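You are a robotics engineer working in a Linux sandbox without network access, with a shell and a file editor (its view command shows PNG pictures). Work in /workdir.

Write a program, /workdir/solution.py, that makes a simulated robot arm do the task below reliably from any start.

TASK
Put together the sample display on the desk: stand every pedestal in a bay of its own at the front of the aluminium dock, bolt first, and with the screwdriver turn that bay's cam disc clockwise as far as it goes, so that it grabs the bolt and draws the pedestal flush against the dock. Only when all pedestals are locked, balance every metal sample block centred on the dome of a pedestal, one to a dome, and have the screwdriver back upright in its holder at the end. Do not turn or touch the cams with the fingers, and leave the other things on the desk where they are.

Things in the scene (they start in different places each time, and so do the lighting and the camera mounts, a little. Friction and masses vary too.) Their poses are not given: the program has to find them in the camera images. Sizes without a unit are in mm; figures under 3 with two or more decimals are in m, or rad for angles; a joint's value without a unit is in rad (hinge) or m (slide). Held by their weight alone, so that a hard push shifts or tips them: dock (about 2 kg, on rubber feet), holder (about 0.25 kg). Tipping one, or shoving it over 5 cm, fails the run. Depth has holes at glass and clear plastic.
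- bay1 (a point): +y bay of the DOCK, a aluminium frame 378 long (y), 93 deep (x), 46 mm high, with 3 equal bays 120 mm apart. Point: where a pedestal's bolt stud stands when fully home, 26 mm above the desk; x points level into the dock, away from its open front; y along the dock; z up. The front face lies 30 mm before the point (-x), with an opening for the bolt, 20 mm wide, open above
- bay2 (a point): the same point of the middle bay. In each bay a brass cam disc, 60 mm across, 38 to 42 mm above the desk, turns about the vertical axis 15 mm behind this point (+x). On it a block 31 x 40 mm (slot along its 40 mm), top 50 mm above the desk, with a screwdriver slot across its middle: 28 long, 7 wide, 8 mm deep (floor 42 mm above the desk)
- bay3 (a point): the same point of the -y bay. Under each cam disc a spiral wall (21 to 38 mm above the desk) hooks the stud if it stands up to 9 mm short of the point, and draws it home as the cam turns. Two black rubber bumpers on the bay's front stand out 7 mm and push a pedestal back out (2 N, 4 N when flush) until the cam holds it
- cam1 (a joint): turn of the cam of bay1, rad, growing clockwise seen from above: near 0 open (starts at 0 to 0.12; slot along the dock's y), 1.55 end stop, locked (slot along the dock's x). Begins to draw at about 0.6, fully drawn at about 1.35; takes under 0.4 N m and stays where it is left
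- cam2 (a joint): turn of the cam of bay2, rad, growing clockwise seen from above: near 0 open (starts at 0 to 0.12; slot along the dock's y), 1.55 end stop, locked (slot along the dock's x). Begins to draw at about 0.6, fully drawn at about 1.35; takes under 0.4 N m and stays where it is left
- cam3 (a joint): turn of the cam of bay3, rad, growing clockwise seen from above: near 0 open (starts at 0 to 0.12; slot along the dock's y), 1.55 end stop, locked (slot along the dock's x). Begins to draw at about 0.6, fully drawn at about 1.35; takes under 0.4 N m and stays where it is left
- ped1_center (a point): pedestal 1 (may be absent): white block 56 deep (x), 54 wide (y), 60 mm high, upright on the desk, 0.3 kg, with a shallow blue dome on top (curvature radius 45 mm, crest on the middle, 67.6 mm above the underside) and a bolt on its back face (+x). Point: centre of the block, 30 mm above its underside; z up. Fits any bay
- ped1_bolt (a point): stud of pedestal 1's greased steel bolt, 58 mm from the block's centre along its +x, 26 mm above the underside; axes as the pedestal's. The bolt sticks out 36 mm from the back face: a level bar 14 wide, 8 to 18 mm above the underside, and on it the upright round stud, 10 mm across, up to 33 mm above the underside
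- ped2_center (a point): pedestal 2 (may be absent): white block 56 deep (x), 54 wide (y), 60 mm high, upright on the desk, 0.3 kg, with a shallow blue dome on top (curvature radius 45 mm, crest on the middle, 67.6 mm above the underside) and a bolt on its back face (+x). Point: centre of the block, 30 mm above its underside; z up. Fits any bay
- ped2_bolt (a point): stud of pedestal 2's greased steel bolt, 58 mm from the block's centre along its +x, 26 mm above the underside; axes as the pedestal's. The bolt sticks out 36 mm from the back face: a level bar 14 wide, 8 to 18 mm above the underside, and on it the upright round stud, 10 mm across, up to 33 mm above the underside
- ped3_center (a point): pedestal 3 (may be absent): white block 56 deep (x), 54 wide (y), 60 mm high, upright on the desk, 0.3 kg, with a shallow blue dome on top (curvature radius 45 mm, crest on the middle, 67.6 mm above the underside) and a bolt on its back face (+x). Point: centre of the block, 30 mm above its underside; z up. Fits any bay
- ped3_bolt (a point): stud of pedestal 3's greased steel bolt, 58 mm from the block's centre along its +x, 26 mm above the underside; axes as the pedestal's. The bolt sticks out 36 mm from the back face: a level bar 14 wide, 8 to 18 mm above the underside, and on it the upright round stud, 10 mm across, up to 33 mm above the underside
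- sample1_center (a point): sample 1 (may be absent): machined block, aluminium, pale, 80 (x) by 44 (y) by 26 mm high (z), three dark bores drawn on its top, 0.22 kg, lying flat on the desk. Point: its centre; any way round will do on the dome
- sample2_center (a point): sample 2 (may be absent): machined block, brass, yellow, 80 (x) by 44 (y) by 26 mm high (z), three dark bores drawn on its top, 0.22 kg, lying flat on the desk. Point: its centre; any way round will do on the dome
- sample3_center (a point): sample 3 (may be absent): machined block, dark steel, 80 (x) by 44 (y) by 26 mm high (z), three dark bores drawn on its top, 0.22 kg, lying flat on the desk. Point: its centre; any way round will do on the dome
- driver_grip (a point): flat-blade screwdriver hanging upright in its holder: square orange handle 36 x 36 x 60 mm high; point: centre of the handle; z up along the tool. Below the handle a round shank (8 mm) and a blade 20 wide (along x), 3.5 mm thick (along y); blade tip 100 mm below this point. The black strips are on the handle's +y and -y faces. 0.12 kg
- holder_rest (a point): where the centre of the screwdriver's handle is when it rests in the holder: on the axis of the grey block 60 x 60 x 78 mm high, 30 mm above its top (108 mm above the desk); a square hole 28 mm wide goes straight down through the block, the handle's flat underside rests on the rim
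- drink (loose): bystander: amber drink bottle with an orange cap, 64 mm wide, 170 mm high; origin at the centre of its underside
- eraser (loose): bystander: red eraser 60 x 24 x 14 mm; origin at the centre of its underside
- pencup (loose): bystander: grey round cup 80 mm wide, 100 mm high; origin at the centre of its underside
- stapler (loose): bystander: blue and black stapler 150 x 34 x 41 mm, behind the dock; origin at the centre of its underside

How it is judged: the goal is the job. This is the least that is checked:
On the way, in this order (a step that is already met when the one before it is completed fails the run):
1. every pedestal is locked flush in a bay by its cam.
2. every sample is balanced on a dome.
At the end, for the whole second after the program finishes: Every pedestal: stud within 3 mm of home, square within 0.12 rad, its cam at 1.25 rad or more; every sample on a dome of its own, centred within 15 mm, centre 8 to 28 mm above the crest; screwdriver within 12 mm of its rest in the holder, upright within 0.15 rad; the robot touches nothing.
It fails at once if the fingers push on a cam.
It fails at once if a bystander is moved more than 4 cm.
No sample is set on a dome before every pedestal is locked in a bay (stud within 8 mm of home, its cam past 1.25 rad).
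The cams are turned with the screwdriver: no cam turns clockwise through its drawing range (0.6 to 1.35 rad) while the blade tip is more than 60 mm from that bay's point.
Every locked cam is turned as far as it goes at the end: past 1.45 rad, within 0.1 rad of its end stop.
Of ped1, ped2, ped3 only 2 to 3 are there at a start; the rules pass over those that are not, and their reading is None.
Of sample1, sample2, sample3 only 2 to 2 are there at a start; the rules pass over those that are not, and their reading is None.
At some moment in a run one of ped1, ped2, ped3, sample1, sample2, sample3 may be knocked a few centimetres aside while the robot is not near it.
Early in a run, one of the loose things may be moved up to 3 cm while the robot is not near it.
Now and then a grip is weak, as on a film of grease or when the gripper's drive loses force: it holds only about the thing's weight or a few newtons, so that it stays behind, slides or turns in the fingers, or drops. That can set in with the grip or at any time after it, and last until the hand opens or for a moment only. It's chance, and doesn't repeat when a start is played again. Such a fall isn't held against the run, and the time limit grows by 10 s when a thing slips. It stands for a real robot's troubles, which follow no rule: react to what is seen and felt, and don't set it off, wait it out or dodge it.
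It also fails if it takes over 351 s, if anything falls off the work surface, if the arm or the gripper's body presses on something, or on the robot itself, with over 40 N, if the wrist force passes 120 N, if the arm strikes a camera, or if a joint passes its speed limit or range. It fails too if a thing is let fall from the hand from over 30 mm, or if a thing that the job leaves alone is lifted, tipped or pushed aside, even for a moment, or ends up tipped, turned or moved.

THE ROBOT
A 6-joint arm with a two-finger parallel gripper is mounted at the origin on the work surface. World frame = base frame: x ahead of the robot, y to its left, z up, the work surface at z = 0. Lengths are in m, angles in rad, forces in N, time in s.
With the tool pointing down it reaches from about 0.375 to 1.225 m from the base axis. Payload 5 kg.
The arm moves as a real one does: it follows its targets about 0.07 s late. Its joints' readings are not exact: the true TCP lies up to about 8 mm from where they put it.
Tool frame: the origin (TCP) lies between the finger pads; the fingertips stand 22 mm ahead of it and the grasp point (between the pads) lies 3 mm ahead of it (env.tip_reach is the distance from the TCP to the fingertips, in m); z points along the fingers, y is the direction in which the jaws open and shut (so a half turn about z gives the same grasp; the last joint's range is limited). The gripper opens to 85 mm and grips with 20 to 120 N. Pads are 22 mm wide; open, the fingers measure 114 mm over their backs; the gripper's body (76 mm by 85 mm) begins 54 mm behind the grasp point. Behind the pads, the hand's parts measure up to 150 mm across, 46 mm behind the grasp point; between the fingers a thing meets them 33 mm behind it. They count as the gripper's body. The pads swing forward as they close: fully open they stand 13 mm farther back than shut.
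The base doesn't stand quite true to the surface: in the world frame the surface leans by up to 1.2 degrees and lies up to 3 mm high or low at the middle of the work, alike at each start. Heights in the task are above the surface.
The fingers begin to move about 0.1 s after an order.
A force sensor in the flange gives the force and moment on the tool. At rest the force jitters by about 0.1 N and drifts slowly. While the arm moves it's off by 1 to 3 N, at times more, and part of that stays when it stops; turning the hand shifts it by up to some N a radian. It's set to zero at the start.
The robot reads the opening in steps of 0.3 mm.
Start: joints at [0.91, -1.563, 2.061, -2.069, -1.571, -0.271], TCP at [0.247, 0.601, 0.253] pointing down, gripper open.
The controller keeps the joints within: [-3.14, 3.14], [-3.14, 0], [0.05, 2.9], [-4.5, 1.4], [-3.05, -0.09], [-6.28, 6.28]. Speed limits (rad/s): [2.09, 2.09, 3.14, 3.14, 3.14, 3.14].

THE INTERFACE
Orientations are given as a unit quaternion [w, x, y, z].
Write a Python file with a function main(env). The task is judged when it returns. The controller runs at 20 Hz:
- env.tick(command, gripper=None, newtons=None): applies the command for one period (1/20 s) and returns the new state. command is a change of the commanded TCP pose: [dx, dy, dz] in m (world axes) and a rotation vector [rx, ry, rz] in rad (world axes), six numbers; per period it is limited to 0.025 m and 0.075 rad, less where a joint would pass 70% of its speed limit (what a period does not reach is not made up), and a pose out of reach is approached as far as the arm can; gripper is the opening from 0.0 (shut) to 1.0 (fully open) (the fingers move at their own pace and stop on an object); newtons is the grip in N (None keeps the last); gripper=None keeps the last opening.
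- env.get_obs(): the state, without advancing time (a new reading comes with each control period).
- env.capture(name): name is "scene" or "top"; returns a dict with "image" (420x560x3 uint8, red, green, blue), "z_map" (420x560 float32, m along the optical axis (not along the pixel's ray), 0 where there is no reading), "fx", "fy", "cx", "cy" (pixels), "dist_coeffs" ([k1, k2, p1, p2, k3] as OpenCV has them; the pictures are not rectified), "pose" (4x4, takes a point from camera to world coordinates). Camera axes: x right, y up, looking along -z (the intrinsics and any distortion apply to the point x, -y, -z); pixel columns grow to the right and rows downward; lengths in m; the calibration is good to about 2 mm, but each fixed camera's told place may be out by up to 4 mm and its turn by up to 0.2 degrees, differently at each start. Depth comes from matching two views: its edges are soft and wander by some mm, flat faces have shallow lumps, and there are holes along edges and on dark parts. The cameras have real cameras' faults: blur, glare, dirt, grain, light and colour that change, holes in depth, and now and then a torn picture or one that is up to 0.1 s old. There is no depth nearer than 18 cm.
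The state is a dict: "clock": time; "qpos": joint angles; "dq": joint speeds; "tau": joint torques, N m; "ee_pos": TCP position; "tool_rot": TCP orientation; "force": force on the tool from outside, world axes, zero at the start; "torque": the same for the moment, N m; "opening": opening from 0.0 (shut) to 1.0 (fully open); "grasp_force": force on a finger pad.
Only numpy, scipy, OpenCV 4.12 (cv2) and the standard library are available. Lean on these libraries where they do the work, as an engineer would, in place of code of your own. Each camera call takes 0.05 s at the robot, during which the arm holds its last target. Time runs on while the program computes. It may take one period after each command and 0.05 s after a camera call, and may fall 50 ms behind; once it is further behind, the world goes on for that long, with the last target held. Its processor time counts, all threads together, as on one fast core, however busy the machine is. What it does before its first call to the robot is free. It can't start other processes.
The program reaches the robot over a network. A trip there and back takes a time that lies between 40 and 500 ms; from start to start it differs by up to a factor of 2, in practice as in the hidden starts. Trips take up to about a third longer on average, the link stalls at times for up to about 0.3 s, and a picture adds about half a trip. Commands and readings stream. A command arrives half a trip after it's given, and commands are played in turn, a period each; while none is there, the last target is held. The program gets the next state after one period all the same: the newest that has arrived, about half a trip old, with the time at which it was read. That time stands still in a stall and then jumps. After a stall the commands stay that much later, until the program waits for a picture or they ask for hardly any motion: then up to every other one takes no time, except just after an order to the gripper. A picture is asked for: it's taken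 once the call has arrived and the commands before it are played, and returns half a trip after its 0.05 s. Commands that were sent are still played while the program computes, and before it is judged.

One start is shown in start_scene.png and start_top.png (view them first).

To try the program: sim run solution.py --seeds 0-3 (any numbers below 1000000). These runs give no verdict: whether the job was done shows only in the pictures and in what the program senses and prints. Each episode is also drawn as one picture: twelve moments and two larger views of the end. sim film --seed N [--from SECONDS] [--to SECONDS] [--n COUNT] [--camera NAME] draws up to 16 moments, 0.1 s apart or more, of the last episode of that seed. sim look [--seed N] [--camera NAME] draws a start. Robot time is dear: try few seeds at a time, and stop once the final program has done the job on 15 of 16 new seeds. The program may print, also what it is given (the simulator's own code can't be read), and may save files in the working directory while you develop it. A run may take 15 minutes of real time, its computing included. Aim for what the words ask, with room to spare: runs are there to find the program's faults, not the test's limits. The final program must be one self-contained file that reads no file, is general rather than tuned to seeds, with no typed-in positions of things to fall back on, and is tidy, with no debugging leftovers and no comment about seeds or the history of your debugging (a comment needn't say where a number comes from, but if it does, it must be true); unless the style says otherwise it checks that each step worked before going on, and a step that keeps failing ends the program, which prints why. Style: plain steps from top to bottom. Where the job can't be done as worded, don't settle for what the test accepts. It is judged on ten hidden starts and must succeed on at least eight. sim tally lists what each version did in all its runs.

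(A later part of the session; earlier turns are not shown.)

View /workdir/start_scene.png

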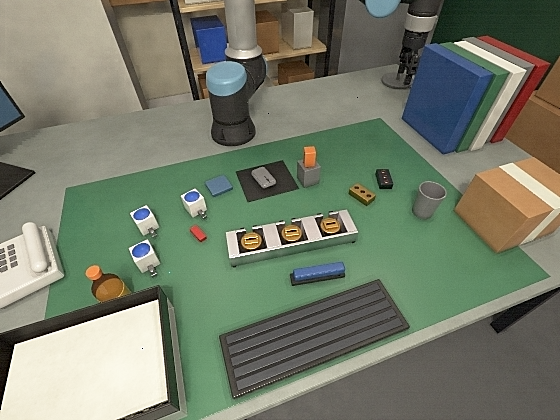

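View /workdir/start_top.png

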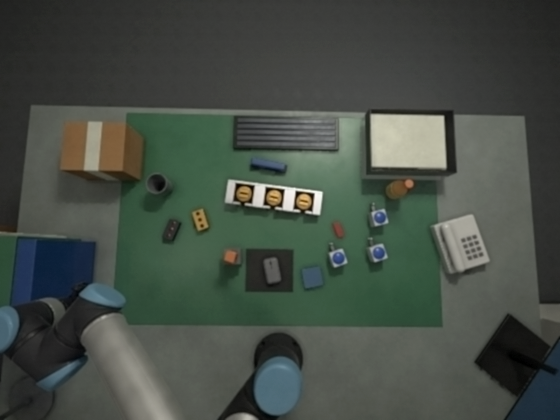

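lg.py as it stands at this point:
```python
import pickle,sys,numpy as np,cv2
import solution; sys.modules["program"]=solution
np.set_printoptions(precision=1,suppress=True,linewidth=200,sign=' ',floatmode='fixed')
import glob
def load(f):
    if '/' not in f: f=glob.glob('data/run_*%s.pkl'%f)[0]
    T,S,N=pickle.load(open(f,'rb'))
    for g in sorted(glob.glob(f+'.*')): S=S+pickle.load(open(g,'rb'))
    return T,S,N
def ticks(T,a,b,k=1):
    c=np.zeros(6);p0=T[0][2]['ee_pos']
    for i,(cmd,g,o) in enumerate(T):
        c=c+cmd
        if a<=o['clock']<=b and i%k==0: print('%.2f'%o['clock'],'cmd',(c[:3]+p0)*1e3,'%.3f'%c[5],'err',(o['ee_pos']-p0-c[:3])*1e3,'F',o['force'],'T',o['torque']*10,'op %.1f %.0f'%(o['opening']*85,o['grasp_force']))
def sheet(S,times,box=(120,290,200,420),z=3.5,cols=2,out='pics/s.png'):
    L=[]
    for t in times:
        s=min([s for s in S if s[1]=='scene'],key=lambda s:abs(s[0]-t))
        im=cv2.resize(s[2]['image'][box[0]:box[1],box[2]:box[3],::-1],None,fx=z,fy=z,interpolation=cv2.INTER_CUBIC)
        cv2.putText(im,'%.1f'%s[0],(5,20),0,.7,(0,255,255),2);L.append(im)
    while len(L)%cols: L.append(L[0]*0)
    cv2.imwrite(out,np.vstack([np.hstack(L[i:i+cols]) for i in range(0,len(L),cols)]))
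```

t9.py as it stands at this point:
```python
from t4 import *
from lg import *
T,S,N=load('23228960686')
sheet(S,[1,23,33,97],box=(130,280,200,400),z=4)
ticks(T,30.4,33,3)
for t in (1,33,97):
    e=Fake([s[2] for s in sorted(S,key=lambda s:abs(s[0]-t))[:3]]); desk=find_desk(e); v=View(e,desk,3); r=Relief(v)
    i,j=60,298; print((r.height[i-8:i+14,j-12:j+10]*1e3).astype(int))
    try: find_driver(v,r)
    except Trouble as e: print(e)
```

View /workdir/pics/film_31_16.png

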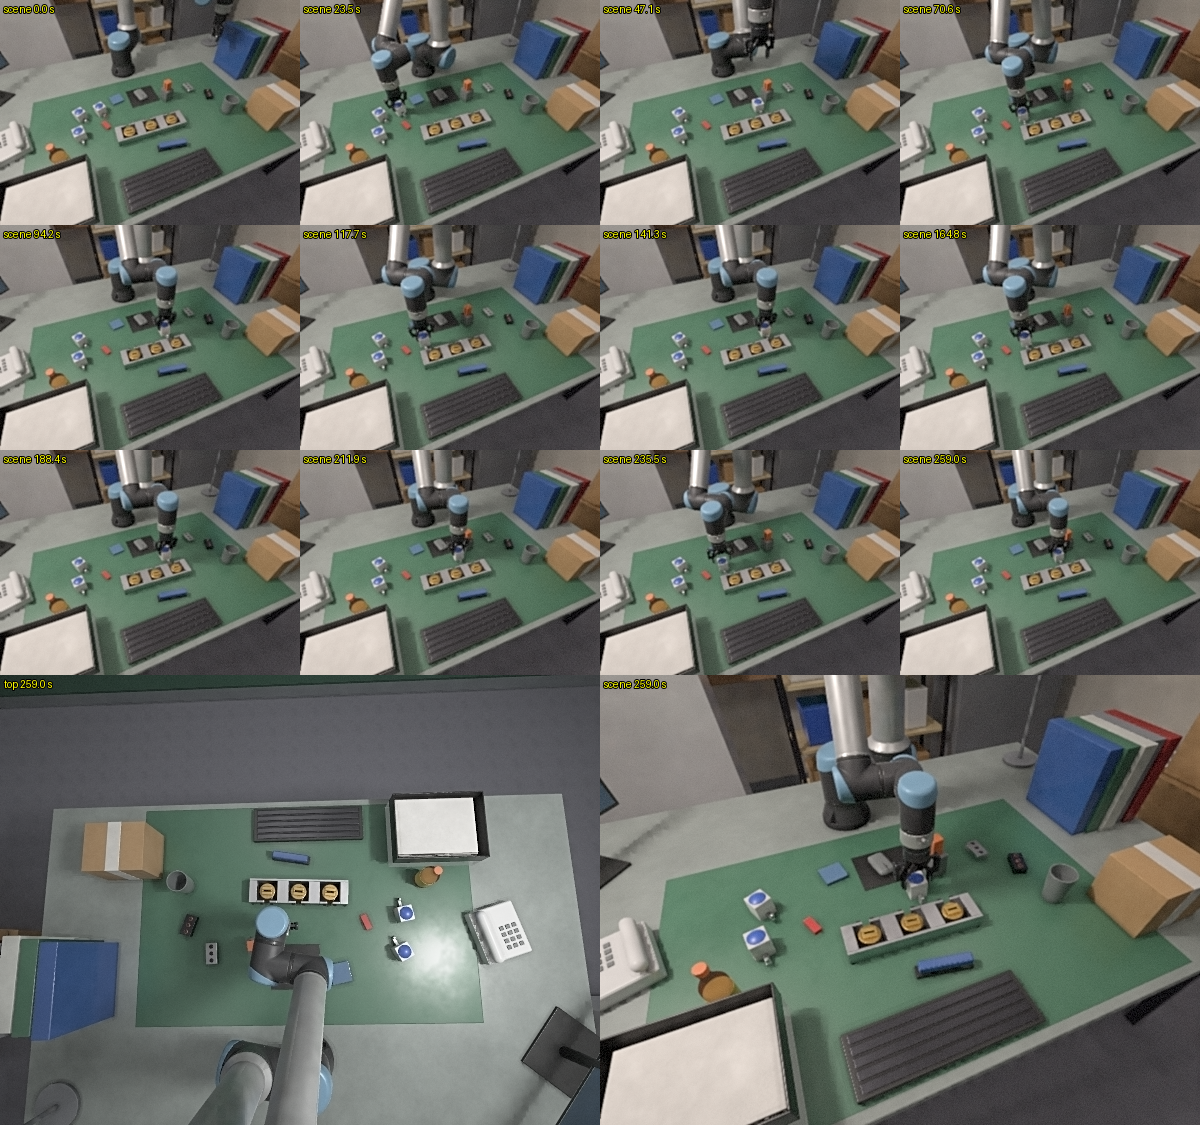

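```bash
cd /workdir; sed -n 318,682p solution.py
```

```bash
cd /workdir; cat > t9.py <<E
from lg import *
T,S,N=load('25227338260')
print(N);print([round(s[0],1) for s in S])
ticks(T,8,42,4)
sheet(S,[0,14,29,46,66,69],box=(130,290,130,400),z=2.6)
E
python3 t9.py
```

```text

    def route(self, kind, start, goal, floor):
        """Waypoints that carry a thing from start to goal, low but clear of everything else."""
        start = start.upright
        sideways = np.cross(DOWN, goal.p - start.p) / max(start.apart(goal), MM)
        options = []
        for detour in (0, 0.05, -0.05, 0.1, -0.1):
            corners = [start, start.towards(goal, 0.5).shifted(detour * sideways), goal] if detour else [start, goal]
            z = max(floor, *(self.clearance(kind, a.towards(b, share)) for a, b in zip(corners, corners[1:])
                             for share in np.linspace(0, 1, int(a.apart(b) / 0.025) + 2)))
            options.append((z + 0.3 * abs(detour), [corner.height(z) for corner in corners]))
        return min(options, key=lambda option: option[0])[1]

    def free_spot(self, kind, near):
        """The nearest place, well within the arm's reach, where a thing can be stood on the desk."""
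        steps = np.linspace(-0.2, 0.2, 21)
        spots = [near.upright.height(0).shifted([x, y, 0]) for x in steps for y in steps]
        for spot in sorted(spots, key=near.apart):
            if 0.4 < np.linalg.norm(spot.p) < 0.8 and self.clearance(kind, spot) == 0:
                return spot
        raise GiveUp(f"there is no room to put the {kind.name} down")


def find_desk(env):
    """The desk frame in the world, from the plane that most depth points within the arm's reach lie on."""
    points = View(env, Pose.of(), 3).cloud()[::2, ::2].reshape(-1, 3)
    points = points[(abs(points[:, 2]) < 0.025) & (np.linalg.norm(points, axis=1) < 0.85) & (points[:, 0] > 0.3)]
    basis, near = np.c_[points[:, :2], np.ones(len(points))], np.ones(len(points), bool)
    for limit in (8, 5, 3, 3, 3):
        plane = np.linalg.lstsq(basis[near], points[near, 2], rcond=None)[0]
        near = abs(basis @ plane - points[:, 2]) < limit * MM
    return Pose.of(z=plane[2], roll=plane[1], pitch=-plane[0])


def find_dock(view, relief, last=None):
    """The dock, its open front towards the robot; near its last pose if that is known."""
    patches = [] if last else relief.patches(36, 55, 382, 102, slack=25, bridge=7)
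    for guess in [last] if last else [patch.at(yaw=np.pi / 2).facing(0) for patch in patches]:
        dock = view.fit(DOCK, guess, level(8 * MM, 0.03))
        if view.support(DOCK, dock) > 0.55:
            return dock
    raise Trouble("the dock is not to be seen")


def bay_of(dock, pedestal):
    """The bay that the pedestal's bolt is in, or None."""
    x, y, _ = dock.local(pedestal.at(60 * MM).p)
    return next((bay for bay in BAYS if -45 * MM < x < 0 and abs(y - bay) < 12 * MM), None)


def shortfall(dock, pedestal):
    """How far the pedestal stands short of flush."""
    return FLUSH - dock.local(pedestal.p)[0]


def find_pedestals(view, relief, dock):
    found = []
    for patch in relief.patches(53, 75, 56, 54, slack=14):
        top = view.fit(PEDESTAL_TOP, patch, level(8 * MM, 0.3))
        dome = view.colour(top.place(np.array([(x, y, 66) for x in (-9, 0, 9) for y in (-9, 0, 9)]) * MM))
        if np.median(dome[:, 2] / (dome[:, 0] + 1)) < 1.1 or view.support(PEDESTAL_TOP, top) < 0.6:
            continue
        docked = top.facing(dock.yaw, np.pi / 2)
        turns = [top.at(yaw=quarter * np.pi / 2) for quarter in range(4)]
        free = max(turns, key=lambda pose: bolt_evidence(view, pose))
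        if bay_of(dock, docked) is not None and abs(wrap(docked.yaw - dock.yaw)) < 0.3:
            found.append(view.fit(PEDESTAL_TOP, docked, level(2 * MM, 0.03)))
        else:
            found.append(view.fit(PEDESTAL, free, level(2 * MM, 0.08)))
    return found


def has_moved(view, pedestal):
    """Whether the camera sees past much of where the pedestal's top was."""
    top = np.array([(x, y, 60) for x in range(-22, 23, 4) for y in range(-22, 23, 4)]) * MM
    gap = view.gap(pedestal.place(top))
    return np.mean(gap > 20 * MM) > 0.15


def bolt_evidence(view, pedestal):
    """Near 1 if a bolt is seen where this pose has it, near -1 if the desk is, 0 if that place is hidden."""
    gap = view.gap(pedestal.place(np.array([(x, y, 18) for x in range(36, 62, 4) for y in (-2, 2)]) * MM))
    return np.mean(abs(gap + 3 * MM) < 14 * MM) - np.mean(gap > 14 * MM)


def find_samples(view, relief):
    """Samples that lie flat, on the desk or on something such as the dock; the best match first."""
    found = []
    for patch in relief.patches(19, 36, 83, 49, slack=14) + relief.patches(69, 90, 83, 49, slack=14):
        base = relief.top(patch) - 26 * MM
        sample = view.fit(SAMPLE, patch.height(base if base > 5 * MM else 0), level(6 * MM, 0.2))
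        if base > 5 * MM:
            leaning = {Z: (-4 * MM, 4 * MM), ROLL: (-0.3, 0.3), PITCH: (-0.3, 0.3)}
            sample = view.fit(SAMPLE, sample, leaning, Pose.of(z=26 * MM))
        around = abs(sample.at(z=24 * MM).local(relief.seen)) / MM
        around = around[(around < [60, 40, 11]).all(1)]
        overhang = np.sum((around[:, :2] > [43, 25]).any(1)) / max(len(around), 1)
        if overhang < 0.22 and view.support(SAMPLE, sample) > 0.7:
            found.append((overhang, sample))
    return [sample for _, sample in sorted(found, key=lambda entry: entry[0])]


def find_driver(view, relief):
    """The screwdriver resting in its holder."""
    for patch in relief.patches(122, 150, 34, 32, slack=16):
        driver = view.fit(HANDLE, patch.height(TIP_AT_REST), level(9 * MM, np.pi / 4))
        to_camera = view.camera.p - driver.p
        driver = driver.facing(np.arctan2(to_camera[1], to_camera[0]), np.pi / 2)
        face = view.colour(driver.place(np.array([[(18, y, z) for z in range(85, 116, 5)] for y in (-13, 0, 13)]) * MM))
        left, middle, right = np.median(face[..., 0], axis=1)
        if face[..., 0].mean() > 1.2 * face[..., 2].mean() and view.support(HANDLE, driver) > 0.6:
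            has_strip = middle < 0.7 * (left + right) / 2
            return driver.at(yaw=np.pi / 2 * has_strip).facing(0)
    raise Trouble("the screwdriver is not to be seen in its holder")


def slot_pose(dock, bay, angle):
    return dock.at(0, bay, yaw=np.pi / 2 - angle)


def cam_angle(view, dock, bay):
    """The cam's turn, from the direction in which its top is darkest."""
    angles = np.arange(-0.5, 2.1, 0.01)
    slot = np.array([(x, y, 50) for x in np.linspace(-12, 12, 17) for y in (-2, 0, 2)]) * MM
    brightness = view.colour(np.array([slot_pose(dock, bay, angle).place(slot) for angle in angles])).mean((1, 2))
    return angles[ndimage.gaussian_filter1d(brightness, 8).argmin()]


# ---------------------------------------------------------------- moving and feeling

class Arm:
    """Moves the held thing's frame, or the hand's (the TCP, with z up the fingers) when nothing is held."""
    FLIP = np.diag([1.0, -1.0, -1.0])

    def __init__(self, env, desk):
        self.env, self.desk, self.state = env, desk, env.get_obs()
        self.offset = np.zeros(3)       # where the camera sees the hand, less where the joints put it
        self.kind, self.load = None, Pose.of()      # what is held, and its pose in the hand
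        self.squeeze, self.weakened = 0.0, False    # the pad force being watched, and whether it has dipped
        self.hand = self.measured

    @property
    def pose(self):
        return self.hand @ self.load

    @property
    def measured(self):
        R = Rotation.from_quat(np.roll(self.state["tool_rot"], -1)).as_matrix() @ self.FLIP
        return (self.desk.inverse @ Pose(self.state["ee_pos"], R)).shifted(self.offset) @ self.load

    @property
    def opening(self):
        return self.state["opening"] * STROKE

    @property
    def wrench(self):
        """Force and twist on the held thing. The sideways force is taken from the wrist moment, which is steadier."""
        moment, lever = self.state["torque"] @ self.desk.R, 0.22 - self.load.p[2]
        return np.array([-moment[1] / lever, moment[0] / lever, (self.state["force"] @ self.desk.R)[2], moment[2]])

    def correct(self, error):
        self.offset = self.offset + error
        self.hand = self.hand.shifted(error)

    def step(self, pose, opening=None, newtons=None):
        hand = pose @ self.load.inverse
        command = np.r_[self.desk.R @ (hand.p - self.hand.p), self.desk.R @ self.hand.turn_to(hand)]
        self.state = self.env.tick(command, None if opening is None else opening / STROKE, newtons)
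        self.hand = Pose(hand.p, Rotation.from_matrix(hand.R).as_matrix())     # keeps R a true rotation
        if self.kind and self.opening < self.kind.width - 9 * MM:
            name = self.kind.name
            self.release()
            raise Trouble(f"the {name} slipped out of the fingers")
        self.weakened |= self.state["grasp_force"] < 0.65 * self.squeeze

    def check_grip(self):
        if self.weakened:
            self.squeeze, self.weakened = 0.0, False
            raise Trouble(f"the grip on the {self.kind.name} weakened")

    def rest(self, ticks):
        """Wait for the arm to stand still; returns the mean wrench."""
        still = []
        for _ in range(40):
            clock = self.state["clock"]
            self.step(self.pose)
            if abs(self.state["dq"]).max() > 0.012:
                still = []
            elif self.state["clock"] > clock:
                still.append(self.wrench)
            if len(still) >= ticks:
                break
        return np.mean(still[-3:] or [self.wrench], 0)

    def settle(self):
        """Wait for the arm to arrive where it was last sent; returns the mean wrench there."""
        for _ in range(30):
            if np.linalg.norm(self.measured.p - self.pose.p) < 0.8 * MM:
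                break
            self.step(self.pose)
        return self.rest(3)

    def move(self, goal, speed=0.35):
        start = self.pose
        distance, angle = np.linalg.norm(goal.p - start.p), np.linalg.norm(start.turn_to(goal))
        seconds = max(np.pi / 2 * distance / speed, np.pi / 2 * angle / 1.1, np.sqrt(4 * distance), np.sqrt(angle), 0.1)
        for phase in np.linspace(0, np.pi, int(np.ceil(seconds / PERIOD)) + 1)[1:]:
            if goal.p[2] < start.p[2] - MM:
                self.check_grip()
            self.step(start.towards(goal, (1 - np.cos(phase)) / 2))
        self.check_grip()

    def reach(self, goal):
        """Move through free space and make sure that the arm got there."""
        for _ in range(3):
            self.move(goal)
            self.settle()
            if np.linalg.norm(self.measured.p - goal.p) < 2 * MM and np.linalg.norm(self.measured.turn_to(goal)) < 0.01:
                return
            self.hand = self.measured @ self.load.inverse
        raise Trouble(f"the arm does not reach {goal.p.round(3)}")

    def feel(self, direction, distance, speed=7 * MM, newtons=4.0):
        """Creep until something resists and stop there, just touching. Returns whether anything did."""
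        free = self.settle()[:3]
        start, origin, gone = self.pose, self.measured.p, 0.0
        for _ in range(int(3 * distance / speed / PERIOD) + 20):
            arrived = (self.measured.p - origin) @ direction
            if (free - self.wrench[:3]) @ direction > newtons:
                if (free - self.rest(2)[:3]) @ direction > 0.7 * newtons:
                    self.move(start.shifted(arrived * direction))
                    return True
            elif arrived > distance - 0.3 * MM:
                break
            gone = max(gone, min(gone + speed * PERIOD, distance, arrived + 0.25 * speed))
            self.step(start.shifted(gone * direction))
        return False

    def jaws(self, opening, speed=0.15, newtons=20):
        for value in np.linspace(self.opening, opening, int(abs(opening - self.opening) / speed / PERIOD) + 2)[1:]:
            self.step(self.pose, value, newtons)
        self.rest(6)

    def grip(self, kind, thing):
        """Close gently on the thing, then squeeze."""
        self.jaws(kind.width - 5 * MM, speed=0.04)
        self.step(self.pose, 0.0, kind.newtons)
        for _ in range(20):
            if self.state["grasp_force"] < 0.7 * kind.newtons:
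                self.step(self.pose)
        self.rest(3)
        opening, force = self.opening, self.state["grasp_force"]
        if abs(opening - kind.width) > 4 * MM or force < 0.7 * kind.newtons:
            self.release()
            raise Trouble(f"a poor grip on a {kind.name}: {opening / MM:.0f} mm, {force:.0f} N")
        self.kind, self.load, self.squeeze = kind, self.hand.inverse @ thing, force

    def release(self):
        self.kind, self.load, self.squeeze, self.weakened = None, Pose.of(), 0.0, False
        self.jaws(min(self.opening + 5 * MM, STROKE), speed=0.02, newtons=None)
        self.jaws(min(self.opening + 12 * MM, STROKE))

    def rise(self):
        self.move(self.pose.upright.height(LOOKOUT), speed=0.45)

    def look(self, count=2):
        self.settle()
        return View(self.env, self.desk, count)


# ---------------------------------------------------------------- handling things

class Scene:
    """What is where, as of the last survey."""

    def __init__(self, arm):
        self.arm, self.dock, self.count = arm, None, 0
        self.stopped = set()        # bays whose cam has been felt to reach its end stop
        self.view = self.relief = self.pedestals = self.bays = self.cams = None
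        self.holder = self.driver = None    # the screwdriver as first found, and as last checked
        self.first_relief = self.first_samples = None
        self.centres = {}           # per bay: where the hand was sent to centre the pedestal

    def survey(self):
        """Lift the empty hand out of the way and look at the desk and the dock."""
        self.arm.rise()
        self.view = self.arm.look(3)
        self.relief = Relief(self.view)
        self.dock = find_dock(self.view, self.relief, self.dock)
        self.cams = {bay: cam_angle(self.view, self.dock, bay) for bay in BAYS}

    def survey_pedestals(self):
        self.survey()
        self.pedestals = find_pedestals(self.view, self.relief, self.dock)
        self.bays = {bay_of(self.dock, pedestal): pedestal for pedestal in self.pedestals}
        self.count = max(self.count, len(self.pedestals), 2)
        if len(self.pedestals) < self.count:
            raise Trouble(f"only {len(self.pedestals)} of {self.count} pedestals are to be seen standing")

    def loose_samples(self):
        """Samples yet to be placed. What has lain there from the start and was no sample then is passed over."""
        return [sample for sample in find_samples(self.view, self.relief)
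                if min(map(sample.apart, self.first_samples)) < 60 * MM
                or abs(self.first_relief.top(sample) - self.relief.top(sample)) > 10 * MM]

    def seated(self, bay):
        """Whether the bay has a pedestal near enough for the cam to hook."""
        return bay is not None and bay in self.bays and shortfall(self.dock, self.bays[bay]) < BUMPER + 2.5 * MM

    def drawn(self, bay):
        return self.seated(bay) and shortfall(self.dock, self.bays[bay]) < 3.5 * MM

    def missed(self, bay):
        """Whether the bay's cam has been turned without drawing a pedestal in."""
        return self.cams[bay] > 0.3 and not (self.drawn(bay) if self.cams[bay] > 1.35 else self.seated(bay))

    def all_locked(self):
        return sum(map(self.locked, BAYS)) == self.count

    def locked(self, bay):
        return self.drawn(bay) and bay in self.stopped and self.cams[bay] > END_STOP - 0.12


def approach(arm, kind, thing):
    """Bring the opened hand above a thing."""
    hover = thing.at(z=kind.shape.boxes[:, 2].max() + 45 * MM)
    arm.step(arm.pose, min(kind.width + 26 * MM, STROKE), 20)
    arm.move(hover.height(min(arm.pose.p[2], HIGH)))
    arm.reach(hover)


def pick(arm, kind, thing):
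    """Grip a thing from above, after a last look at it from close by."""
    approach(arm, kind, thing)
    view, shape = arm.look(1), HANDLE if kind is SCREWDRIVER else kind.shape
    if view.support(shape, thing) < 0.6 or view.fit(shape, thing, level(8 * MM)).apart(thing) > 6 * MM:
        raise Trouble(f"the {kind.name} is no longer where it was")
    arm.move(thing.at(z=kind.grip_height), speed=0.12)
    arm.grip(kind, thing)


def check_hold(arm):
    """Look at the held thing; returns how far it is, in its own x and y, from where it should be."""
    kind, view, pads = arm.kind, arm.look(), arm.load.inverse
    seen = view.fit(kind.shape, arm.pose, level(9 * MM))
    loose = view.fit(kind.shape, seen, {X: (-4 * MM, 4 * MM), Z: (-8 * MM, 2 * MM), PITCH: (-0.15, 0.15)}, pads)
    change = arm.pose.inverse @ loose
    arm.check_grip()
    support = max(view.support(kind.shape, seen), view.support(kind.shape, loose))
    if change.p[2] < -6 * MM or abs(change.R[0, 2]) > SWUNG or support < 0.6:
        raise Trouble(f"the {kind.name} has slid in the fingers")
    return arm.pose.local(seen.p)[:2]


def learn_hold(arm):
    """After a slip, see how the thing now hangs in the fingers."""
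    arm.squeeze, arm.weakened = 0.0, False
    shape, view, pads = arm.kind.shape, arm.look(), arm.load.inverse
    seen = view.fit(shape, arm.pose, {X: (-10 * MM, 10 * MM), Z: (-34 * MM, 4 * MM), PITCH: (-0.6, 0.6)}, pads)
    seen = view.fit(shape, seen, level(7 * MM))
    seen = view.fit(shape, seen, {X: (-4 * MM, 4 * MM), Z: (-6 * MM, 6 * MM), PITCH: (-0.1, 0.1)}, pads)
    change = arm.pose.inverse @ seen
    if view.support(shape, seen) > 0.6:
        arm.load = arm.load @ change if abs(change.R[0, 2]) > SWUNG else arm.load.at(z=change.p[2])
```

```text
[(45.375, "('seat_pedestals: the bolt does not go into the opening',)"), (71.5, "('seat_pedestals: the bolt does not go into the opening',)"), (98.7667, "('seat_pedestals: the bolt does not go into the opening',)"), (124.7667, "('seat_pedestals: the bolt does not go into the opening',)"), (151.7083, "('seat_pedestals: the bolt does not go into the opening',)"), (177.3, "('seat_pedestals: the bolt does not go into the opening',)"), (204.2167, "('seat_pedestals: the bolt does not go into the opening',)"), (230.2917, "('seat_pedestals: the bolt does not go into the opening',)"), (257.2167, "('seat_pedestals: the bolt does not go into the opening',)"), (257.2167, "('Gave up: seat_pedestals keeps failing: the bolt does not go into the opening',)")]
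[0.2, 0.3, 0.6, 1.8, 2.0, 2.2, 7.4, 7.6, 7.8, 17.3, 17.5, 17.7, 20.9, 23.9, 24.1, 27.8, 27.9, 39.9, 40.2, 47.2, 47.4, 47.6, 50.3, 53.3, 53.5, 56.0, 56.2, 66.6, 66.8, 73.2, 73.5, 73.7, 76.2, 79.2, 79.4, 82.2, 82.4, 93.5, 93.8, 100.5, 100.7, 100.9, 103.4, 106.4, 106.6, 109.2, 109.4, 119.7, 119.9, 126.4, 126.6, 126.8, 129.3, 132.3, 132.6, 135.2, 135.4, 146.6, 146.8, 153.4, 153.6, 153.8, 156.3, 159.3, 159.5, 161.9, 162.2, 172.4, 172.6, 179.0, 179.2, 179.4, 181.8, 184.9, 185.1, 187.5, 187.7, 199.0, 199.2, 205.9, 206.2, 206.4, 208.8, 211.9, 212.1, 214.5, 214.8, 225.5, 225.7, 232.0, 232.2, 232.4, 234.8, 238.0, 238.2, 240.8, 241.0, 252.3, 252.5]
8.00 cmd [521.0  -1.0  44.2] -1.495 err [-0.0 -0.1  9.5] F [-3.5  2.3  1.1] T [ 1.0  2.0 -1.0] op 0.0 0
8.19 cmd [521.1  -0.9  34.2] -1.495 err [ 0.1 -0.1  9.3] F [-2.7  1.7  1.3] T [ 1.1  1.8 -1.1] op 0.0 0
8.40 cmd [521.1  -0.9  34.2] -1.495 err [-0.2  0.0 -0.1] F [-4.1  2.5 -0.0] T [ 1.1  2.2 -1.1] op 0.0 0
8.59 cmd [521.1  -0.9  34.1] -1.495 err [-0.0  0.0  0.1] F [-4.2  2.7  0.1] T [ 1.1  1.9 -1.2] op 0.0 0
8.80 cmd [521.1  -0.9  33.6] -1.495 err [ 0.0 -0.0  0.5] F [-3.8  2.8  0.1] T [ 1.2  2.0 -1.2] op 0.0 0
9.00 cmd [521.1  -0.9  33.1] -1.495 err [ 0.0 -0.0  0.4] F [-3.4  3.0  0.1] T [ 1.2  2.1 -1.3] op 0.0 0
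9.20 cmd [521.1  -0.8  32.7] -1.495 err [-0.0 -0.0  0.5] F [-3.5  2.6  0.1] T [ 1.2  1.9 -1.0] op 0.0 0
9.40 cmd [521.1  -0.8  32.2] -1.495 err [ 0.0 -0.0  0.5] F [-3.5  2.7  0.4] T [ 1.1  1.9 -1.1] op 0.0 0
9.60 cmd [521.1  -0.8  31.7] -1.495 err [-0.0 -0.0  0.5] F [-3.8  2.7  0.6] T [ 1.2  2.1 -1.1] op 0.0 0
9.80 cmd [521.1  -0.8  31.2] -1.495 err [-0.0 -0.0  0.5] F [-3.7  3.1  0.3] T [ 1.1  2.2 -1.2] op 0.0 0
10.00 cmd [521.1  -0.8  30.7] -1.495 err [-0.0 -0.0  0.5] F [-3.8  2.6  0.4] T [ 1.0  2.0 -1.2] op 0.0 0
10.20 cmd [521.1  -0.8  30.2] -1.495 err [ 0.0 -0.0  0.5] F [-3.6  2.8  0.2] T [ 1.1  2.0 -1.2] op 0.0 0
10.40 cmd [521.1  -0.8  29.7] -1.495 err [-0.0  0.0  0.4] F [-3.5  2.9 -0.2] T [ 1.2  1.8 -1.3] op 0.0 0
10.60 cmd [521.1  -0.8  29.2] -1.495 err [-0.0 -0.0  0.4] F [-3.5  2.7  0.3] T [ 1.1  2.0 -1.1] op 0.0 0
10.80 cmd [521.1  -0.8  28.7] -1.495 err [ 0.0 -0.0  0.4] F [-3.4  2.8  0.4] T [ 1.2  1.8 -1.2] op 0.0 0
11.00 cmd [521.1  -0.8  28.2] -1.495 err [ 0.0  0.0  0.5] F [-3.8  3.0  0.4] T [ 1.3  2.1 -1.2] op 0.0 0
11.19 cmd [521.1  -0.8  27.8] -1.495 err [ 0.0 -0.0  0.4] F [-3.5  3.0 -0.0] T [ 1.4  1.7 -1.1] op 0.0 0
11.40 cmd [521.1  -0.8  27.3] -1.495 err [-0.0 -0.0  0.4] F [-3.0  3.3  0.0] T [ 1.4  1.7 -1.3] op 0.0 0
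11.59 cmd [521.1  -0.8  26.8] -1.495 err [-0.0 -0.0  0.5] F [-3.3  3.1  0.1] T [ 1.3  1.8 -1.2] op 0.0 0
11.80 cmd [521.1  -0.8  26.3] -1.495 err [-0.0 -0.0  0.4] F [-3.1  2.7 -0.0] T [ 1.1  1.7 -1.1] op 0.0 0
12.00 cmd [521.2  -0.8  25.8] -1.495 err [ 0.0  0.0  0.5] F [-3.6  3.0  0.1] T [ 1.2  2.0 -1.1] op 0.0 0
12.19 cmd [521.2  -0.8  25.3] -1.495 err [-0.0 -0.0  0.5] F [-3.8  3.1  0.6] T [ 1.4  2.1 -1.1] op 0.0 0
12.40 cmd [521.2  -0.8  24.8] -1.495 err [-0.0 -0.0  0.4] F [-4.0  2.7  0.8] T [ 1.1  2.2 -1.2] op 0.0 0
12.60 cmd [521.2  -0.8  24.3] -1.495 err [ 0.0 -0.0  0.5] F [-4.0  2.8  0.4] T [ 1.3  2.0 -1.3] op 0.0 0
12.80 cmd [521.2  -0.8  23.8] -1.495 err [-0.0  0.0  0.5] F [-3.4  2.5  0.0] T [ 1.2  1.9 -1.3] op 0.0 0
13.00 cmd [521.2  -0.8  23.3] -1.495 err [-0.0  0.0  0.5] F [-3.7  2.7  0.2] T [ 1.1  2.0 -1.3] op 0.0 0
13.20 cmd [521.2  -0.8  22.8] -1.495 err [-0.0 -0.0  0.4] F [-3.2  2.7  0.6] T [ 1.1  1.7 -0.9] op 0.0 0
13.40 cmd [521.2  -0.7  22.4] -1.495 err [-0.0 -0.0  0.4] F [-3.1  2.7  0.8] T [ 1.1  1.7 -1.1] op 0.0 0
13.60 cmd [521.2  -0.7  21.9] -1.495 err [-0.0  0.0  0.5] F [-2.6  2.4  0.8] T [ 0.9  1.8 -1.0] op 0.0 0
13.80 cmd [521.2  -0.7  21.4] -1.495 err [ 0.0 -0.0  0.4] F [-3.1  2.5  0.7] T [ 1.0  1.9 -1.0] op 0.0 0
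14.00 cmd [521.2  -0.7  20.9] -1.495 err [ 0.0  0.0  0.5] F [-3.4  2.1  0.5] T [ 0.8  1.9 -1.1] op 0.0 0
14.20 cmd [521.2  -0.7  20.4] -1.495 err [-0.0  0.0  0.4] F [-3.1  2.7  0.4] T [ 1.1  1.9 -1.1] op 0.0 0
14.40 cmd [521.2  -0.7  19.9] -1.495 err [ 0.0 -0.0  0.5] F [-3.5  2.9  0.1] T [ 1.1  1.9 -1.2] op 0.0 0
14.60 cmd [521.2  -0.7  19.4] -1.495 err [ 0.0 -0.0  0.4] F [-3.8  2.8  0.1] T [ 1.1  2.0 -1.1] op 0.0 0
14.79 cmd [521.2  -0.7  18.9] -1.495 err [-0.0 -0.0  0.5] F [-3.5  2.3  0.1] T [ 1.1  2.1 -1.1] op 0.0 0
14.99 cmd [521.2  -0.7  18.4] -1.495 err [ 0.0 -0.0  0.5] F [-3.5  2.7  0.5] T [ 1.1  1.9 -1.2] op 0.0 0
15.20 cmd [521.2  -0.7  18.0] -1.495 err [-0.0 -0.0  0.4] F [-3.7  2.9  0.7] T [ 1.1  2.0 -1.1] op 0.0 0
15.40 cmd [521.2  -0.7  17.5] -1.495 err [ 0.0 -0.0  0.5] F [-5.6  3.1  4.5] T [ 2.3  7.2 -1.2] op 0.0 2
15.60 cmd [521.2  -0.7  18.0] -1.495 err [ 0.1 -0.0 -0.2] F [-16.7   5.2  26.7] T [ 9.5 39.0 -0.7] op 0.0 13
15.80 cmd [521.0  -0.9  41.9] -1.495 err [  0.1   0.2 -23.1] F [-3.1  3.2 -1.3] T [ 1.1  1.5 -1.1] op 0.0 0
16.00 cmd [520.5  -1.6 106.5] -1.495 err [  0.1   0.7 -59.9] F [-3.2  1.8 -2.0] T [ 1.1  1.7 -1.1] op 0.0 0
16.20 cmd [519.8  -2.4 193.2] -1.495 err [  0.6   0.8 -79.1] F [-4.6  3.1  0.2] T [ 1.1  1.8 -1.0] op 0.0 0
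16.40 cmd [519.1  -3.2 276.5] -1.495 err [  0.9   0.6 -75.0] F [-2.9  5.0  1.6] T [ 1.2  2.0 -1.3] op 0.0 0
16.60 cmd [518.6  -3.8 332.4] -1.495 err [  0.8   0.4 -49.1] F [-4.4  3.1  1.9] T [ 1.1  2.2 -1.1] op 0.0 0
16.80 cmd [518.5  -3.9 346.0] -1.495 err [  0.4   0.0 -10.4] F [-3.3  1.9  1.4] T [ 0.9  2.0 -1.2] op 0.0 0
17.00 cmd [518.5  -3.9 346.0] -1.495 err [ 0.2 -0.0  0.4] F [-3.6  2.6 -0.6] T [ 1.3  1.9 -1.1] op 0.0 0
18.11 cmd [518.1  -4.7 345.6] -1.492 err [ 0.4  0.8  0.4] F [-3.4  2.8 -0.3] T [ 1.4  1.6 -1.2] op 0.0 0
18.31 cmd [508.1 -22.8 336.5] -1.443 err [  9.3  16.6   8.5] F [-2.7  4.0  0.6] T [ 3.0  1.1 -1.1] op 12.0 0
18.51 cmd [486.6 -61.5 317.1] -1.337 err [ 19.1  34.2  17.3] F [-4.1  2.7  0.7] T [ 2.5  1.1 -1.1] op 41.8 0
18.71 cmd [ 458.0 -113.2  291.1] -1.195 err [ 25.1  45.0  22.7] F [-1.9  3.3  0.6] T [ 1.9  1.2 -1.1] op 70.7 0
18.87 cmd [ 427.8 -167.6  263.8] -1.046 err [ 32.4  58.2  29.4] F [-3.8  1.2  0.8] T [ 1.2  1.6 -1.0] op 80.1 0
19.11 cmd [ 402.1 -214.0  240.5] -0.919 err [ 23.1  41.4  20.8] F [-5.2  0.9  0.3] T [ 0.3  1.8 -0.9] op 80.1 0
19.30 cmd [ 385.9 -243.1  225.9] -0.840 err [ 15.2  27.3  13.7] F [-2.9  1.2  0.3] T [-0.4  2.2 -0.9] op 80.1 0
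19.51 cmd [ 382.1 -250.0  221.1] -0.821 err [ 3.0  5.6  4.1] F [-3.1 -0.3 -0.2] T [-1.1  2.3 -0.6] op 80.1 0
19.71 cmd [ 382.4 -249.7  191.2] -0.821 err [-0.1 -0.6 28.2] F [-2.0 -0.2  1.8] T [ 0.4  1.4 -0.6] op 80.1 0
19.91 cmd [ 382.8 -249.2  140.6] -0.821 err [-0.1 -0.8 46.2] F [-2.9  0.6  1.5] T [ 0.4  1.4 -0.7] op 80.1 0
20.11 cmd [ 383.1 -248.9  102.8] -0.821 err [-0.2 -0.4 33.3] F [-2.6  0.6  0.4] T [ 0.4  1.4 -0.8] op 80.1 0
20.31 cmd [ 383.1 -248.8   97.4] -0.821 err [-0.2  0.2  3.9] F [-1.3  0.0  0.1] T [-0.1  1.3 -0.6] op 80.1 0
20.51 cmd [ 383.1 -248.8   97.4] -0.821 err [-0.1  0.1 -0.2] F [-2.2  0.4  0.5] T [ 0.3  1.2 -0.6] op 80.1 0
20.71 cmd [ 383.1 -248.8   97.4] -0.821 err [ 0.0 -0.0  0.0] F [-2.3  0.2  0.3] T [ 0.2  1.3 -0.5] op 80.1 0
21.12 cmd [ 383.2 -248.7   88.9] -0.821 err [-0.0 -0.1  8.1] F [-2.5  0.8  0.8] T [ 0.6  1.5 -0.8] op 80.1 0
21.32 cmd [ 383.4 -248.5   68.4] -0.821 err [-0.0 -0.3 18.2] F [-2.7  0.0  1.1] T [ 0.5  1.5 -0.8] op 80.1 0
21.52 cmd [ 383.5 -248.3   47.9] -0.821 err [-0.1 -0.2 17.5] F [-3.6 -0.6  1.1] T [ 0.1  1.3 -0.5] op 80.1 0
21.73 cmd [ 383.6 -248.3   39.4] -0.821 err [-0.1  0.0  6.5] F [-2.2  0.9  0.7] T [ 0.6  1.3 -0.8] op 80.1 0
21.93 cmd [ 383.6 -248.3   39.4] -0.821 err [-0.1  0.1 -0.1] F [-2.7  1.0  0.3] T [ 0.5  1.6 -0.8] op 80.1 0
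22.12 cmd [ 383.6 -248.3   39.4] -0.821 err [-0.0 -0.0 -0.0] F [-3.3  0.8  0.6] T [ 0.4  1.9 -0.9] op 72.6 0
22.32 cmd [ 383.6 -248.3   39.4] -0.821 err [ 0.0 -0.0  0.0] F [-3.2  0.8  0.5] T [ 0.3  1.8 -0.9] op 64.8 0
22.52 cmd [ 383.6 -248.3   39.4] -0.821 err [-0.0  0.0 -0.0] F [-3.2  0.8  0.0] T [ 0.3  1.9 -0.9] op 57.0 0
22.73 cmd [ 383.6 -248.3   39.4] -0.821 err [ 0.1 -0.1  0.1] F [-3.6  1.8  4.6] T [ 5.3  3.8 -0.8] op 53.5 20
22.93 cmd [ 383.6 -248.3   39.4] -0.821 err [ 0.1 -0.1  0.1] F [-3.6  1.9  4.3] T [ 5.4  3.8 -0.7] op 53.5 20
23.12 cmd [ 383.6 -248.3   39.4] -0.821 err [ 0.2 -0.2  0.2] F [-3.5  2.0  7.1] T [ 5.7  3.8 -0.9] op 53.3 52
23.32 cmd [ 383.5 -248.4   53.0] -0.821 err [  0.1   0.2 -12.8] F [-2.5  0.5 -4.9] T [ 0.6  1.2 -0.6] op 53.0 53
23.52 cmd [ 383.5 -248.4   54.4] -0.821 err [-0.0  0.1 -1.3] F [-2.5 -0.1 -1.6] T [ 0.3  1.7 -0.8] op 53.0 53
23.73 cmd [ 383.5 -248.4   54.4] -0.821 err [-0.1  0.2 -0.1] F [-2.0  0.4 -3.2] T [ 0.3  1.4 -0.7] op 53.0 53
24.44 cmd [ 383.4 -248.6   70.9] -0.821 err [ -0.1   0.4 -15.7] F [-2.8  0.6 -4.7] T [ 0.0  1.6 -0.7] op 53.0 53
24.64 cmd [ 383.2 -248.7   87.4] -0.821 err [ -0.1   0.4 -13.5] F [-1.9  1.9 -2.0] T [ 0.5  1.4 -0.7] op 53.0 53
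24.84 cmd [ 385.5 -242.8   87.5] -0.827 err [-2.1 -5.6 -0.0] F [-2.9  0.3 -3.0] T [-0.2  1.9 -0.7] op 53.0 53
25.04 cmd [ 392.1 -225.6   87.7] -0.847 err [ -6.0 -15.3  -0.3] F [-3.1 -0.1 -4.2] T [-0.8  2.3 -1.0] op 53.0 53
25.24 cmd [ 402.7 -198.0   88.1] -0.878 err [ -9.4 -24.1  -0.5] F [-4.4  0.3 -3.1] T [-0.7  2.2 -0.9] op 53.0 53
25.44 cmd [ 416.5 -162.0   88.6] -0.918 err [-12.2 -31.3  -0.6] F [-4.1  0.5 -2.9] T [-0.6  1.9 -0.8] op 53.0 53
25.64 cmd [ 432.6 -119.9   89.1] -0.966 err [-14.1 -36.4  -0.6] F [-4.3 -0.6 -2.3] T [-0.3  1.9 -0.8] op 53.0 53
25.84 cmd [450.0 -74.5  89.7] -1.017 err [-15.2 -39.2  -0.7] F [-3.3  2.4 -3.2] T [-0.0  1.9 -0.7] op 53.0 53
26.04 cmd [467.6 -28.7  90.3] -1.068 err [-15.3 -39.4  -0.7] F [-4.7  1.1 -3.5] T [ 0.5  1.8 -0.9] op 53.0 53
26.24 cmd [ 484.2   14.5   90.8] -1.117 err [-14.4 -37.0  -0.6] F [-2.7 -0.8 -2.5] T [ 0.7  1.9 -0.9] op 53.0 53
26.44 cmd [ 498.6   52.3   91.3] -1.159 err [-12.6 -32.2  -0.6] F [-4.0  2.1 -2.1] T [ 0.8  1.9 -1.0] op 53.0 53
26.64 cmd [ 510.1   82.1   91.7] -1.193 err [ -9.9 -25.3  -0.5] F [-3.1  3.1 -3.9] T [ 1.3  1.5 -0.7] op 53.0 53
26.84 cmd [ 517.7  102.1   92.0] -1.215 err [ -6.6 -16.7  -0.4] F [-2.3  2.6 -2.6] T [ 1.4  1.4 -0.9] op 53.0 53
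27.04 cmd [ 521.1  110.9   92.1] -1.225 err [-2.9 -7.0 -0.3] F [-2.8  2.2 -3.5] T [ 1.4  1.6 -1.0] op 53.0 53
27.24 cmd [ 521.3  111.2   92.1] -1.226 err [-0.3 -0.2 -0.2] F [-3.3  1.4 -3.0] T [ 1.1  1.7 -0.9] op 53.0 53
27.43 cmd [ 521.3  111.2   92.1] -1.226 err [-0.2  0.1 -0.2] F [-3.7  1.5 -3.0] T [ 0.4  2.1 -0.9] op 53.0 53
28.05 cmd [ 521.9  110.9   89.1] -1.226 err [-0.9  0.4  2.8] F [-3.2  1.1 -3.2] T [ 0.4  2.0 -0.9] op 53.0 53
28.25 cmd [ 522.1  110.7   88.1] -1.226 err [-0.4  0.1  0.4] F [-3.4  2.1 -3.0] T [ 0.3  2.0 -1.1] op 53.0 53
28.45 cmd [ 522.1  110.7   87.7] -1.226 err [-0.2  0.0  0.1] F [-3.6  1.8 -2.9] T [ 0.6  2.0 -1.1] op 53.0 53
28.65 cmd [ 522.1  110.8   86.3] -1.226 err [-0.2  0.0  1.0] F [-3.9  2.1 -2.9] T [ 0.7  2.1 -1.1] op 53.0 53
28.85 cmd [ 522.2  110.8   84.9] -1.226 err [-0.3  0.0  1.0] F [-3.3  2.2 -3.2] T [ 0.6  2.0 -0.9] op 53.0 53
29.05 cmd [ 522.2  110.8   83.5] -1.226 err [-0.3  0.0  1.0] F [-3.7  1.7 -2.8] T [ 0.6  2.1 -1.0] op 53.0 53
29.25 cmd [ 522.2  110.8   82.1] -1.226 err [-0.3  0.0  1.0] F [-3.1  2.1 -2.6] T [ 0.7  1.9 -1.1] op 53.0 53
29.45 cmd [ 522.2  110.8   80.7] -1.226 err [-0.3  0.0  1.0] F [-3.6  1.7 -2.9] T [ 0.5  2.1 -1.0] op 53.0 53
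29.65 cmd [ 522.2  110.8   80.0] -1.226 err [ 0.4 -0.0  0.8] F [-5.2  1.9  9.2] T [ 0.6 -0.2 -1.0] op 53.0 54
29.85 cmd [ 522.2  110.8   80.8] -1.226 err [ 0.8 -0.1 -0.1] F [-5.6  2.0 11.7] T [ 0.7 -0.4 -1.2] op 53.0 55
30.05 cmd [ 522.1  110.8   87.1] -1.226 err [ 0.4 -0.0 -5.6] F [-2.7  1.7 -2.0] T [ 0.5  0.3 -0.9] op 53.0 53
30.25 cmd [ 522.2  113.2   88.1] -1.226 err [-0.3 -2.4 -0.8] F [-2.9  0.9 -3.0] T [ 0.0  1.8 -0.9] op 53.0 53
30.45 cmd [ 522.2  113.2   88.1] -1.226 err [-0.2 -0.0 -0.2] F [-3.4  2.0 -3.2] T [ 1.0  2.1 -1.0] op 53.0 53
30.64 cmd [ 522.2  113.2   87.4] -1.226 err [-0.3  0.0  0.5] F [-3.6  1.7 -3.4] T [ 0.6  2.0 -1.1] op 53.0 53
30.85 cmd [ 522.3  113.3   86.0] -1.226 err [-0.2  0.0  1.0] F [-3.5  1.0 -3.0] T [ 0.5  2.1 -0.9] op 53.0 53
31.05 cmd [ 522.3  113.3   84.6] -1.226 err [-0.2  0.0  1.0] F [-2.7  1.7 -3.0] T [ 0.5  1.9 -0.8] op 53.0 53
31.25 cmd [ 522.3  113.3   83.2] -1.226 err [-0.3  0.0  1.0] F [-3.5  1.6 -3.2] T [ 0.5  2.0 -1.1] op 53.0 53
31.45 cmd [ 522.3  113.3   81.8] -1.226 err [-0.3  0.0  1.0] F [-3.2  1.8 -3.0] T [ 0.6  1.9 -0.9] op 53.0 53
31.65 cmd [ 522.3  113.3   80.4] -1.226 err [-0.2  0.0  1.1] F [-3.3  1.6  0.9] T [ 0.3  1.5 -0.8] op 53.0 53
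31.85 cmd [ 522.3  113.3   80.4] -1.226 err [ 0.5 -0.1  0.5] F [-4.7  1.8  9.4] T [ 0.6 -0.3 -0.9] op 53.0 54
32.05 cmd [ 522.3  113.3   82.6] -1.226 err [ 0.6 -0.0 -1.7] F [-4.2  1.8  8.4] T [ 0.6 -1.4 -0.8] op 53.0 54
32.25 cmd [ 522.2  112.0   88.1] -1.226 err [-0.2  1.3 -4.7] F [-3.3  1.0 -3.3] T [ 0.7  2.1 -0.9] op 53.0 53
32.45 cmd [ 522.0  108.2   88.1] -1.226 err [-0.0  2.7 -0.1] F [-2.7  2.1 -3.8] T [ 0.5  2.0 -0.9] op 53.0 53
32.65 cmd [ 522.0  108.2   88.1] -1.226 err [-0.2 -0.0 -0.2] F [-3.3  1.8 -3.3] T [ 0.5  1.8 -1.1] op 53.0 53
32.85 cmd [ 522.0  108.3   87.0] -1.226 err [-0.3  0.0  0.8] F [-3.4  1.8 -3.1] T [ 0.6  2.0 -1.0] op 53.0 53
33.05 cmd [ 522.0  108.3   85.6] -1.226 err [-0.2  0.0  1.1] F [-3.4  1.2 -2.8] T [ 0.3  1.9 -0.7] op 53.0 53
33.25 cmd [ 522.0  108.3   84.2] -1.226 err [-0.3  0.0  1.1] F [-2.8  2.0 -3.1] T [ 0.8  1.7 -1.1] op 53.0 53
33.45 cmd [ 522.1  108.3   82.8] -1.226 err [-0.3  0.0  1.1] F [-3.2  1.9 -3.6] T [ 0.7  1.9 -0.9] op 53.0 53
33.65 cmd [ 522.1  108.3   81.4] -1.226 err [-0.2  0.0  1.1] F [-3.3  1.5 -3.5] T [ 0.5  1.9 -1.1] op 53.0 53
33.85 cmd [ 522.1  108.3   80.0] -1.226 err [-0.0  0.0  1.2] F [-4.2  1.5  2.9] T [ 0.4  1.0 -1.0] op 53.0 54
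34.05 cmd [ 522.1  108.3   80.0] -1.226 err [ 0.7 -0.1  0.6] F [-5.7  1.8 11.9] T [ 0.8 -0.5 -1.0] op 53.0 55
34.25 cmd [ 522.1  108.3   82.4] -1.226 err [ 0.8 -0.1 -1.7] F [-5.1  1.9 10.9] T [ 0.8 -1.9 -1.0] op 53.0 55
34.45 cmd [ 522.1  109.3   88.1] -1.226 err [-0.3 -1.0 -4.9] F [-2.6  1.3 -3.4] T [ 0.5  2.1 -0.7] op 53.0 53
34.65 cmd [ 522.3  115.7   88.1] -1.226 err [-0.3 -5.2 -0.1] F [-3.5  1.6 -3.8] T [-0.3  2.1 -1.2] op 53.0 53
34.85 cmd [ 522.3  115.7   88.1] -1.226 err [-0.2  0.1 -0.2] F [-3.6  1.7 -3.3] T [ 0.8  1.9 -1.0] op 53.0 53
35.05 cmd [ 522.3  115.7   88.1] -1.226 err [-0.2  0.0 -0.2] F [-3.6  1.5 -3.6] T [ 0.6  1.9 -1.2] op 53.0 53
35.25 cmd [ 522.4  115.8   86.7] -1.226 err [-0.2  0.0  1.1] F [-3.6  1.5 -2.9] T [ 0.7  1.9 -1.0] op 53.0 53
35.45 cmd [ 522.4  115.8   85.4] -1.226 err [-0.3  0.0  1.1] F [-3.2  1.5 -3.1] T [ 0.3  2.1 -0.8] op 53.0 53
35.65 cmd [ 522.4  115.8   84.0] -1.226 err [-0.3  0.0  1.2] F [-3.6  1.7 -3.1] T [ 0.5  2.1 -1.0] op 53.0 53
35.85 cmd [ 522.4  115.8   82.6] -1.226 err [-0.3  0.0  1.2] F [-3.2  1.7 -2.9] T [ 0.4  2.1 -0.9] op 53.0 53
36.05 cmd [ 522.4  115.8   81.2] -1.226 err [-0.2  0.0  1.2] F [-3.4  1.7 -2.8] T [ 0.5  2.1 -0.9] op 53.0 53
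36.25 cmd [ 522.4  115.8   80.2] -1.226 err [ 0.1 -0.0  1.0] F [-4.1  2.0  4.3] T [ 0.7  0.5 -1.1] op 53.0 54
36.45 cmd [ 522.4  115.8   80.2] -1.226 err [ 0.7 -0.1  0.6] F [-5.4  1.8 10.7] T [ 0.6 -0.6 -1.0] op 53.0 55
36.65 cmd [ 522.4  115.8   84.9] -1.226 err [ 0.7 -0.0 -3.9] F [-2.4  2.0  5.5] T [ 0.5 -6.4 -1.1] op 53.0 54
36.84 cmd [ 522.1  110.7   88.1] -1.226 err [-0.1  5.0 -3.7] F [-3.9  1.9 -4.1] T [ 0.8  2.2 -1.1] op 53.0 53
37.05 cmd [ 521.9  105.8   88.0] -1.226 err [ 0.0  4.9 -0.0] F [-3.7  3.0 -2.9] T [ 1.4  2.0 -1.3] op 53.0 53
37.25 cmd [ 521.9  105.8   88.0] -1.226 err [-0.2 -0.0 -0.2] F [-3.3  2.1 -3.1] T [ 0.7  2.0 -1.1] op 53.0 53
37.45 cmd [ 521.9  105.8   87.0] -1.226 err [-0.2  0.0  0.8] F [-3.0  2.1 -3.0] T [ 0.7  2.0 -1.2] op 53.0 53
37.65 cmd [ 521.9  105.8   85.6] -1.226 err [-0.3  0.0  1.2] F [-2.8  2.1 -3.1] T [ 0.6  1.9 -0.9] op 53.0 53
37.69 cmd [ 521.9  105.8   84.9] -1.226 err [-0.3  0.0  1.5] F [-3.3  2.1 -2.6] T [ 0.6  1.8 -0.8] op 53.0 53
38.05 cmd [ 521.9  105.8   83.9] -1.226 err [-0.2  0.0  1.2] F [-3.1  1.3 -3.3] T [ 0.5  1.7 -0.9] op 53.0 53
38.25 cmd [ 521.9  105.8   82.8] -1.226 err [-0.3  0.0  1.2] F [-3.9  1.7 -3.6] T [ 0.6  2.1 -1.1] op 53.0 53
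38.45 cmd [ 522.0  105.8   81.5] -1.226 err [-0.3  0.0  1.3] F [-3.5  1.8 -3.1] T [ 0.7  1.9 -1.0] op 53.0 53
38.65 cmd [ 522.0  105.8   80.4] -1.226 err [-0.3  0.0  1.2] F [-3.5  2.4 -2.7] T [ 0.8  1.8 -1.1] op 53.0 53
38.85 cmd [ 522.0  105.8   79.8] -1.226 err [ 0.3 -0.0  1.1] F [-5.3  2.7  7.0] T [ 0.8  0.0 -1.2] op 53.0 54
39.04 cmd [ 522.0  105.8   79.8] -1.226 err [ 0.9 -0.1  0.7] F [-5.4  1.7 12.8] T [ 0.8 -1.3 -1.0] op 53.0 55
39.25 cmd [ 521.9  105.8   84.8] -1.226 err [ 0.9 -0.1 -4.0] F [-2.1  1.9  6.6] T [ 0.5 -8.0 -1.2] op 53.0 54
39.45 cmd [ 521.9  105.8   88.0] -1.226 err [-0.3  0.0 -3.4] F [-3.2  2.4 -3.5] T [ 0.7  2.2 -1.2] op 53.0 53
39.65 cmd [ 521.9  105.8   88.0] -1.226 err [-0.2  0.0 -0.1] F [-3.5  1.9 -3.6] T [ 0.5  2.0 -0.9] op 53.0 53
40.67 cmd [ 520.7  105.1   88.0] -1.226 err [ 1.0  0.6 -0.2] F [-3.1  2.2 -3.3] T [ 0.7  1.8 -1.0] op 53.0 53
40.88 cmd [ 498.4   94.0   87.7] -1.226 err [ 20.5  10.3   0.1] F [-0.5  3.4 -4.3] T [ 2.5 -0.7 -1.0] op 53.0 53
41.08 cmd [ 481.9   85.8   87.5] -1.226 err [13.9  7.1 -0.0] F [-3.7  1.8 -3.1] T [ 0.1  2.9 -1.1] op 53.0 53
41.27 cmd [ 482.0   85.9   72.2] -1.226 err [-0.4 -0.0 14.5] F [-4.0  1.9 -2.0] T [ 0.5  3.3 -1.1] op 53.0 53
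41.48 cmd [ 482.2   86.1   56.8] -1.226 err [-0.2 -0.1 13.2] F [-3.3  1.3 -3.0] T [ 0.4  1.6 -0.8] op 53.0 53
41.67 cmd [ 482.2   86.1   56.8] -1.226 err [-0.5  0.1 -0.3] F [-3.2  2.0 -4.1] T [ 0.6  1.9 -1.1] op 53.0 53
41.87 cmd [ 482.2   86.1   56.8] -1.226 err [-0.2  0.0 -0.2] F [-3.1  2.0 -3.6] T [ 0.7  1.9 -1.0] op 53.0 53
```

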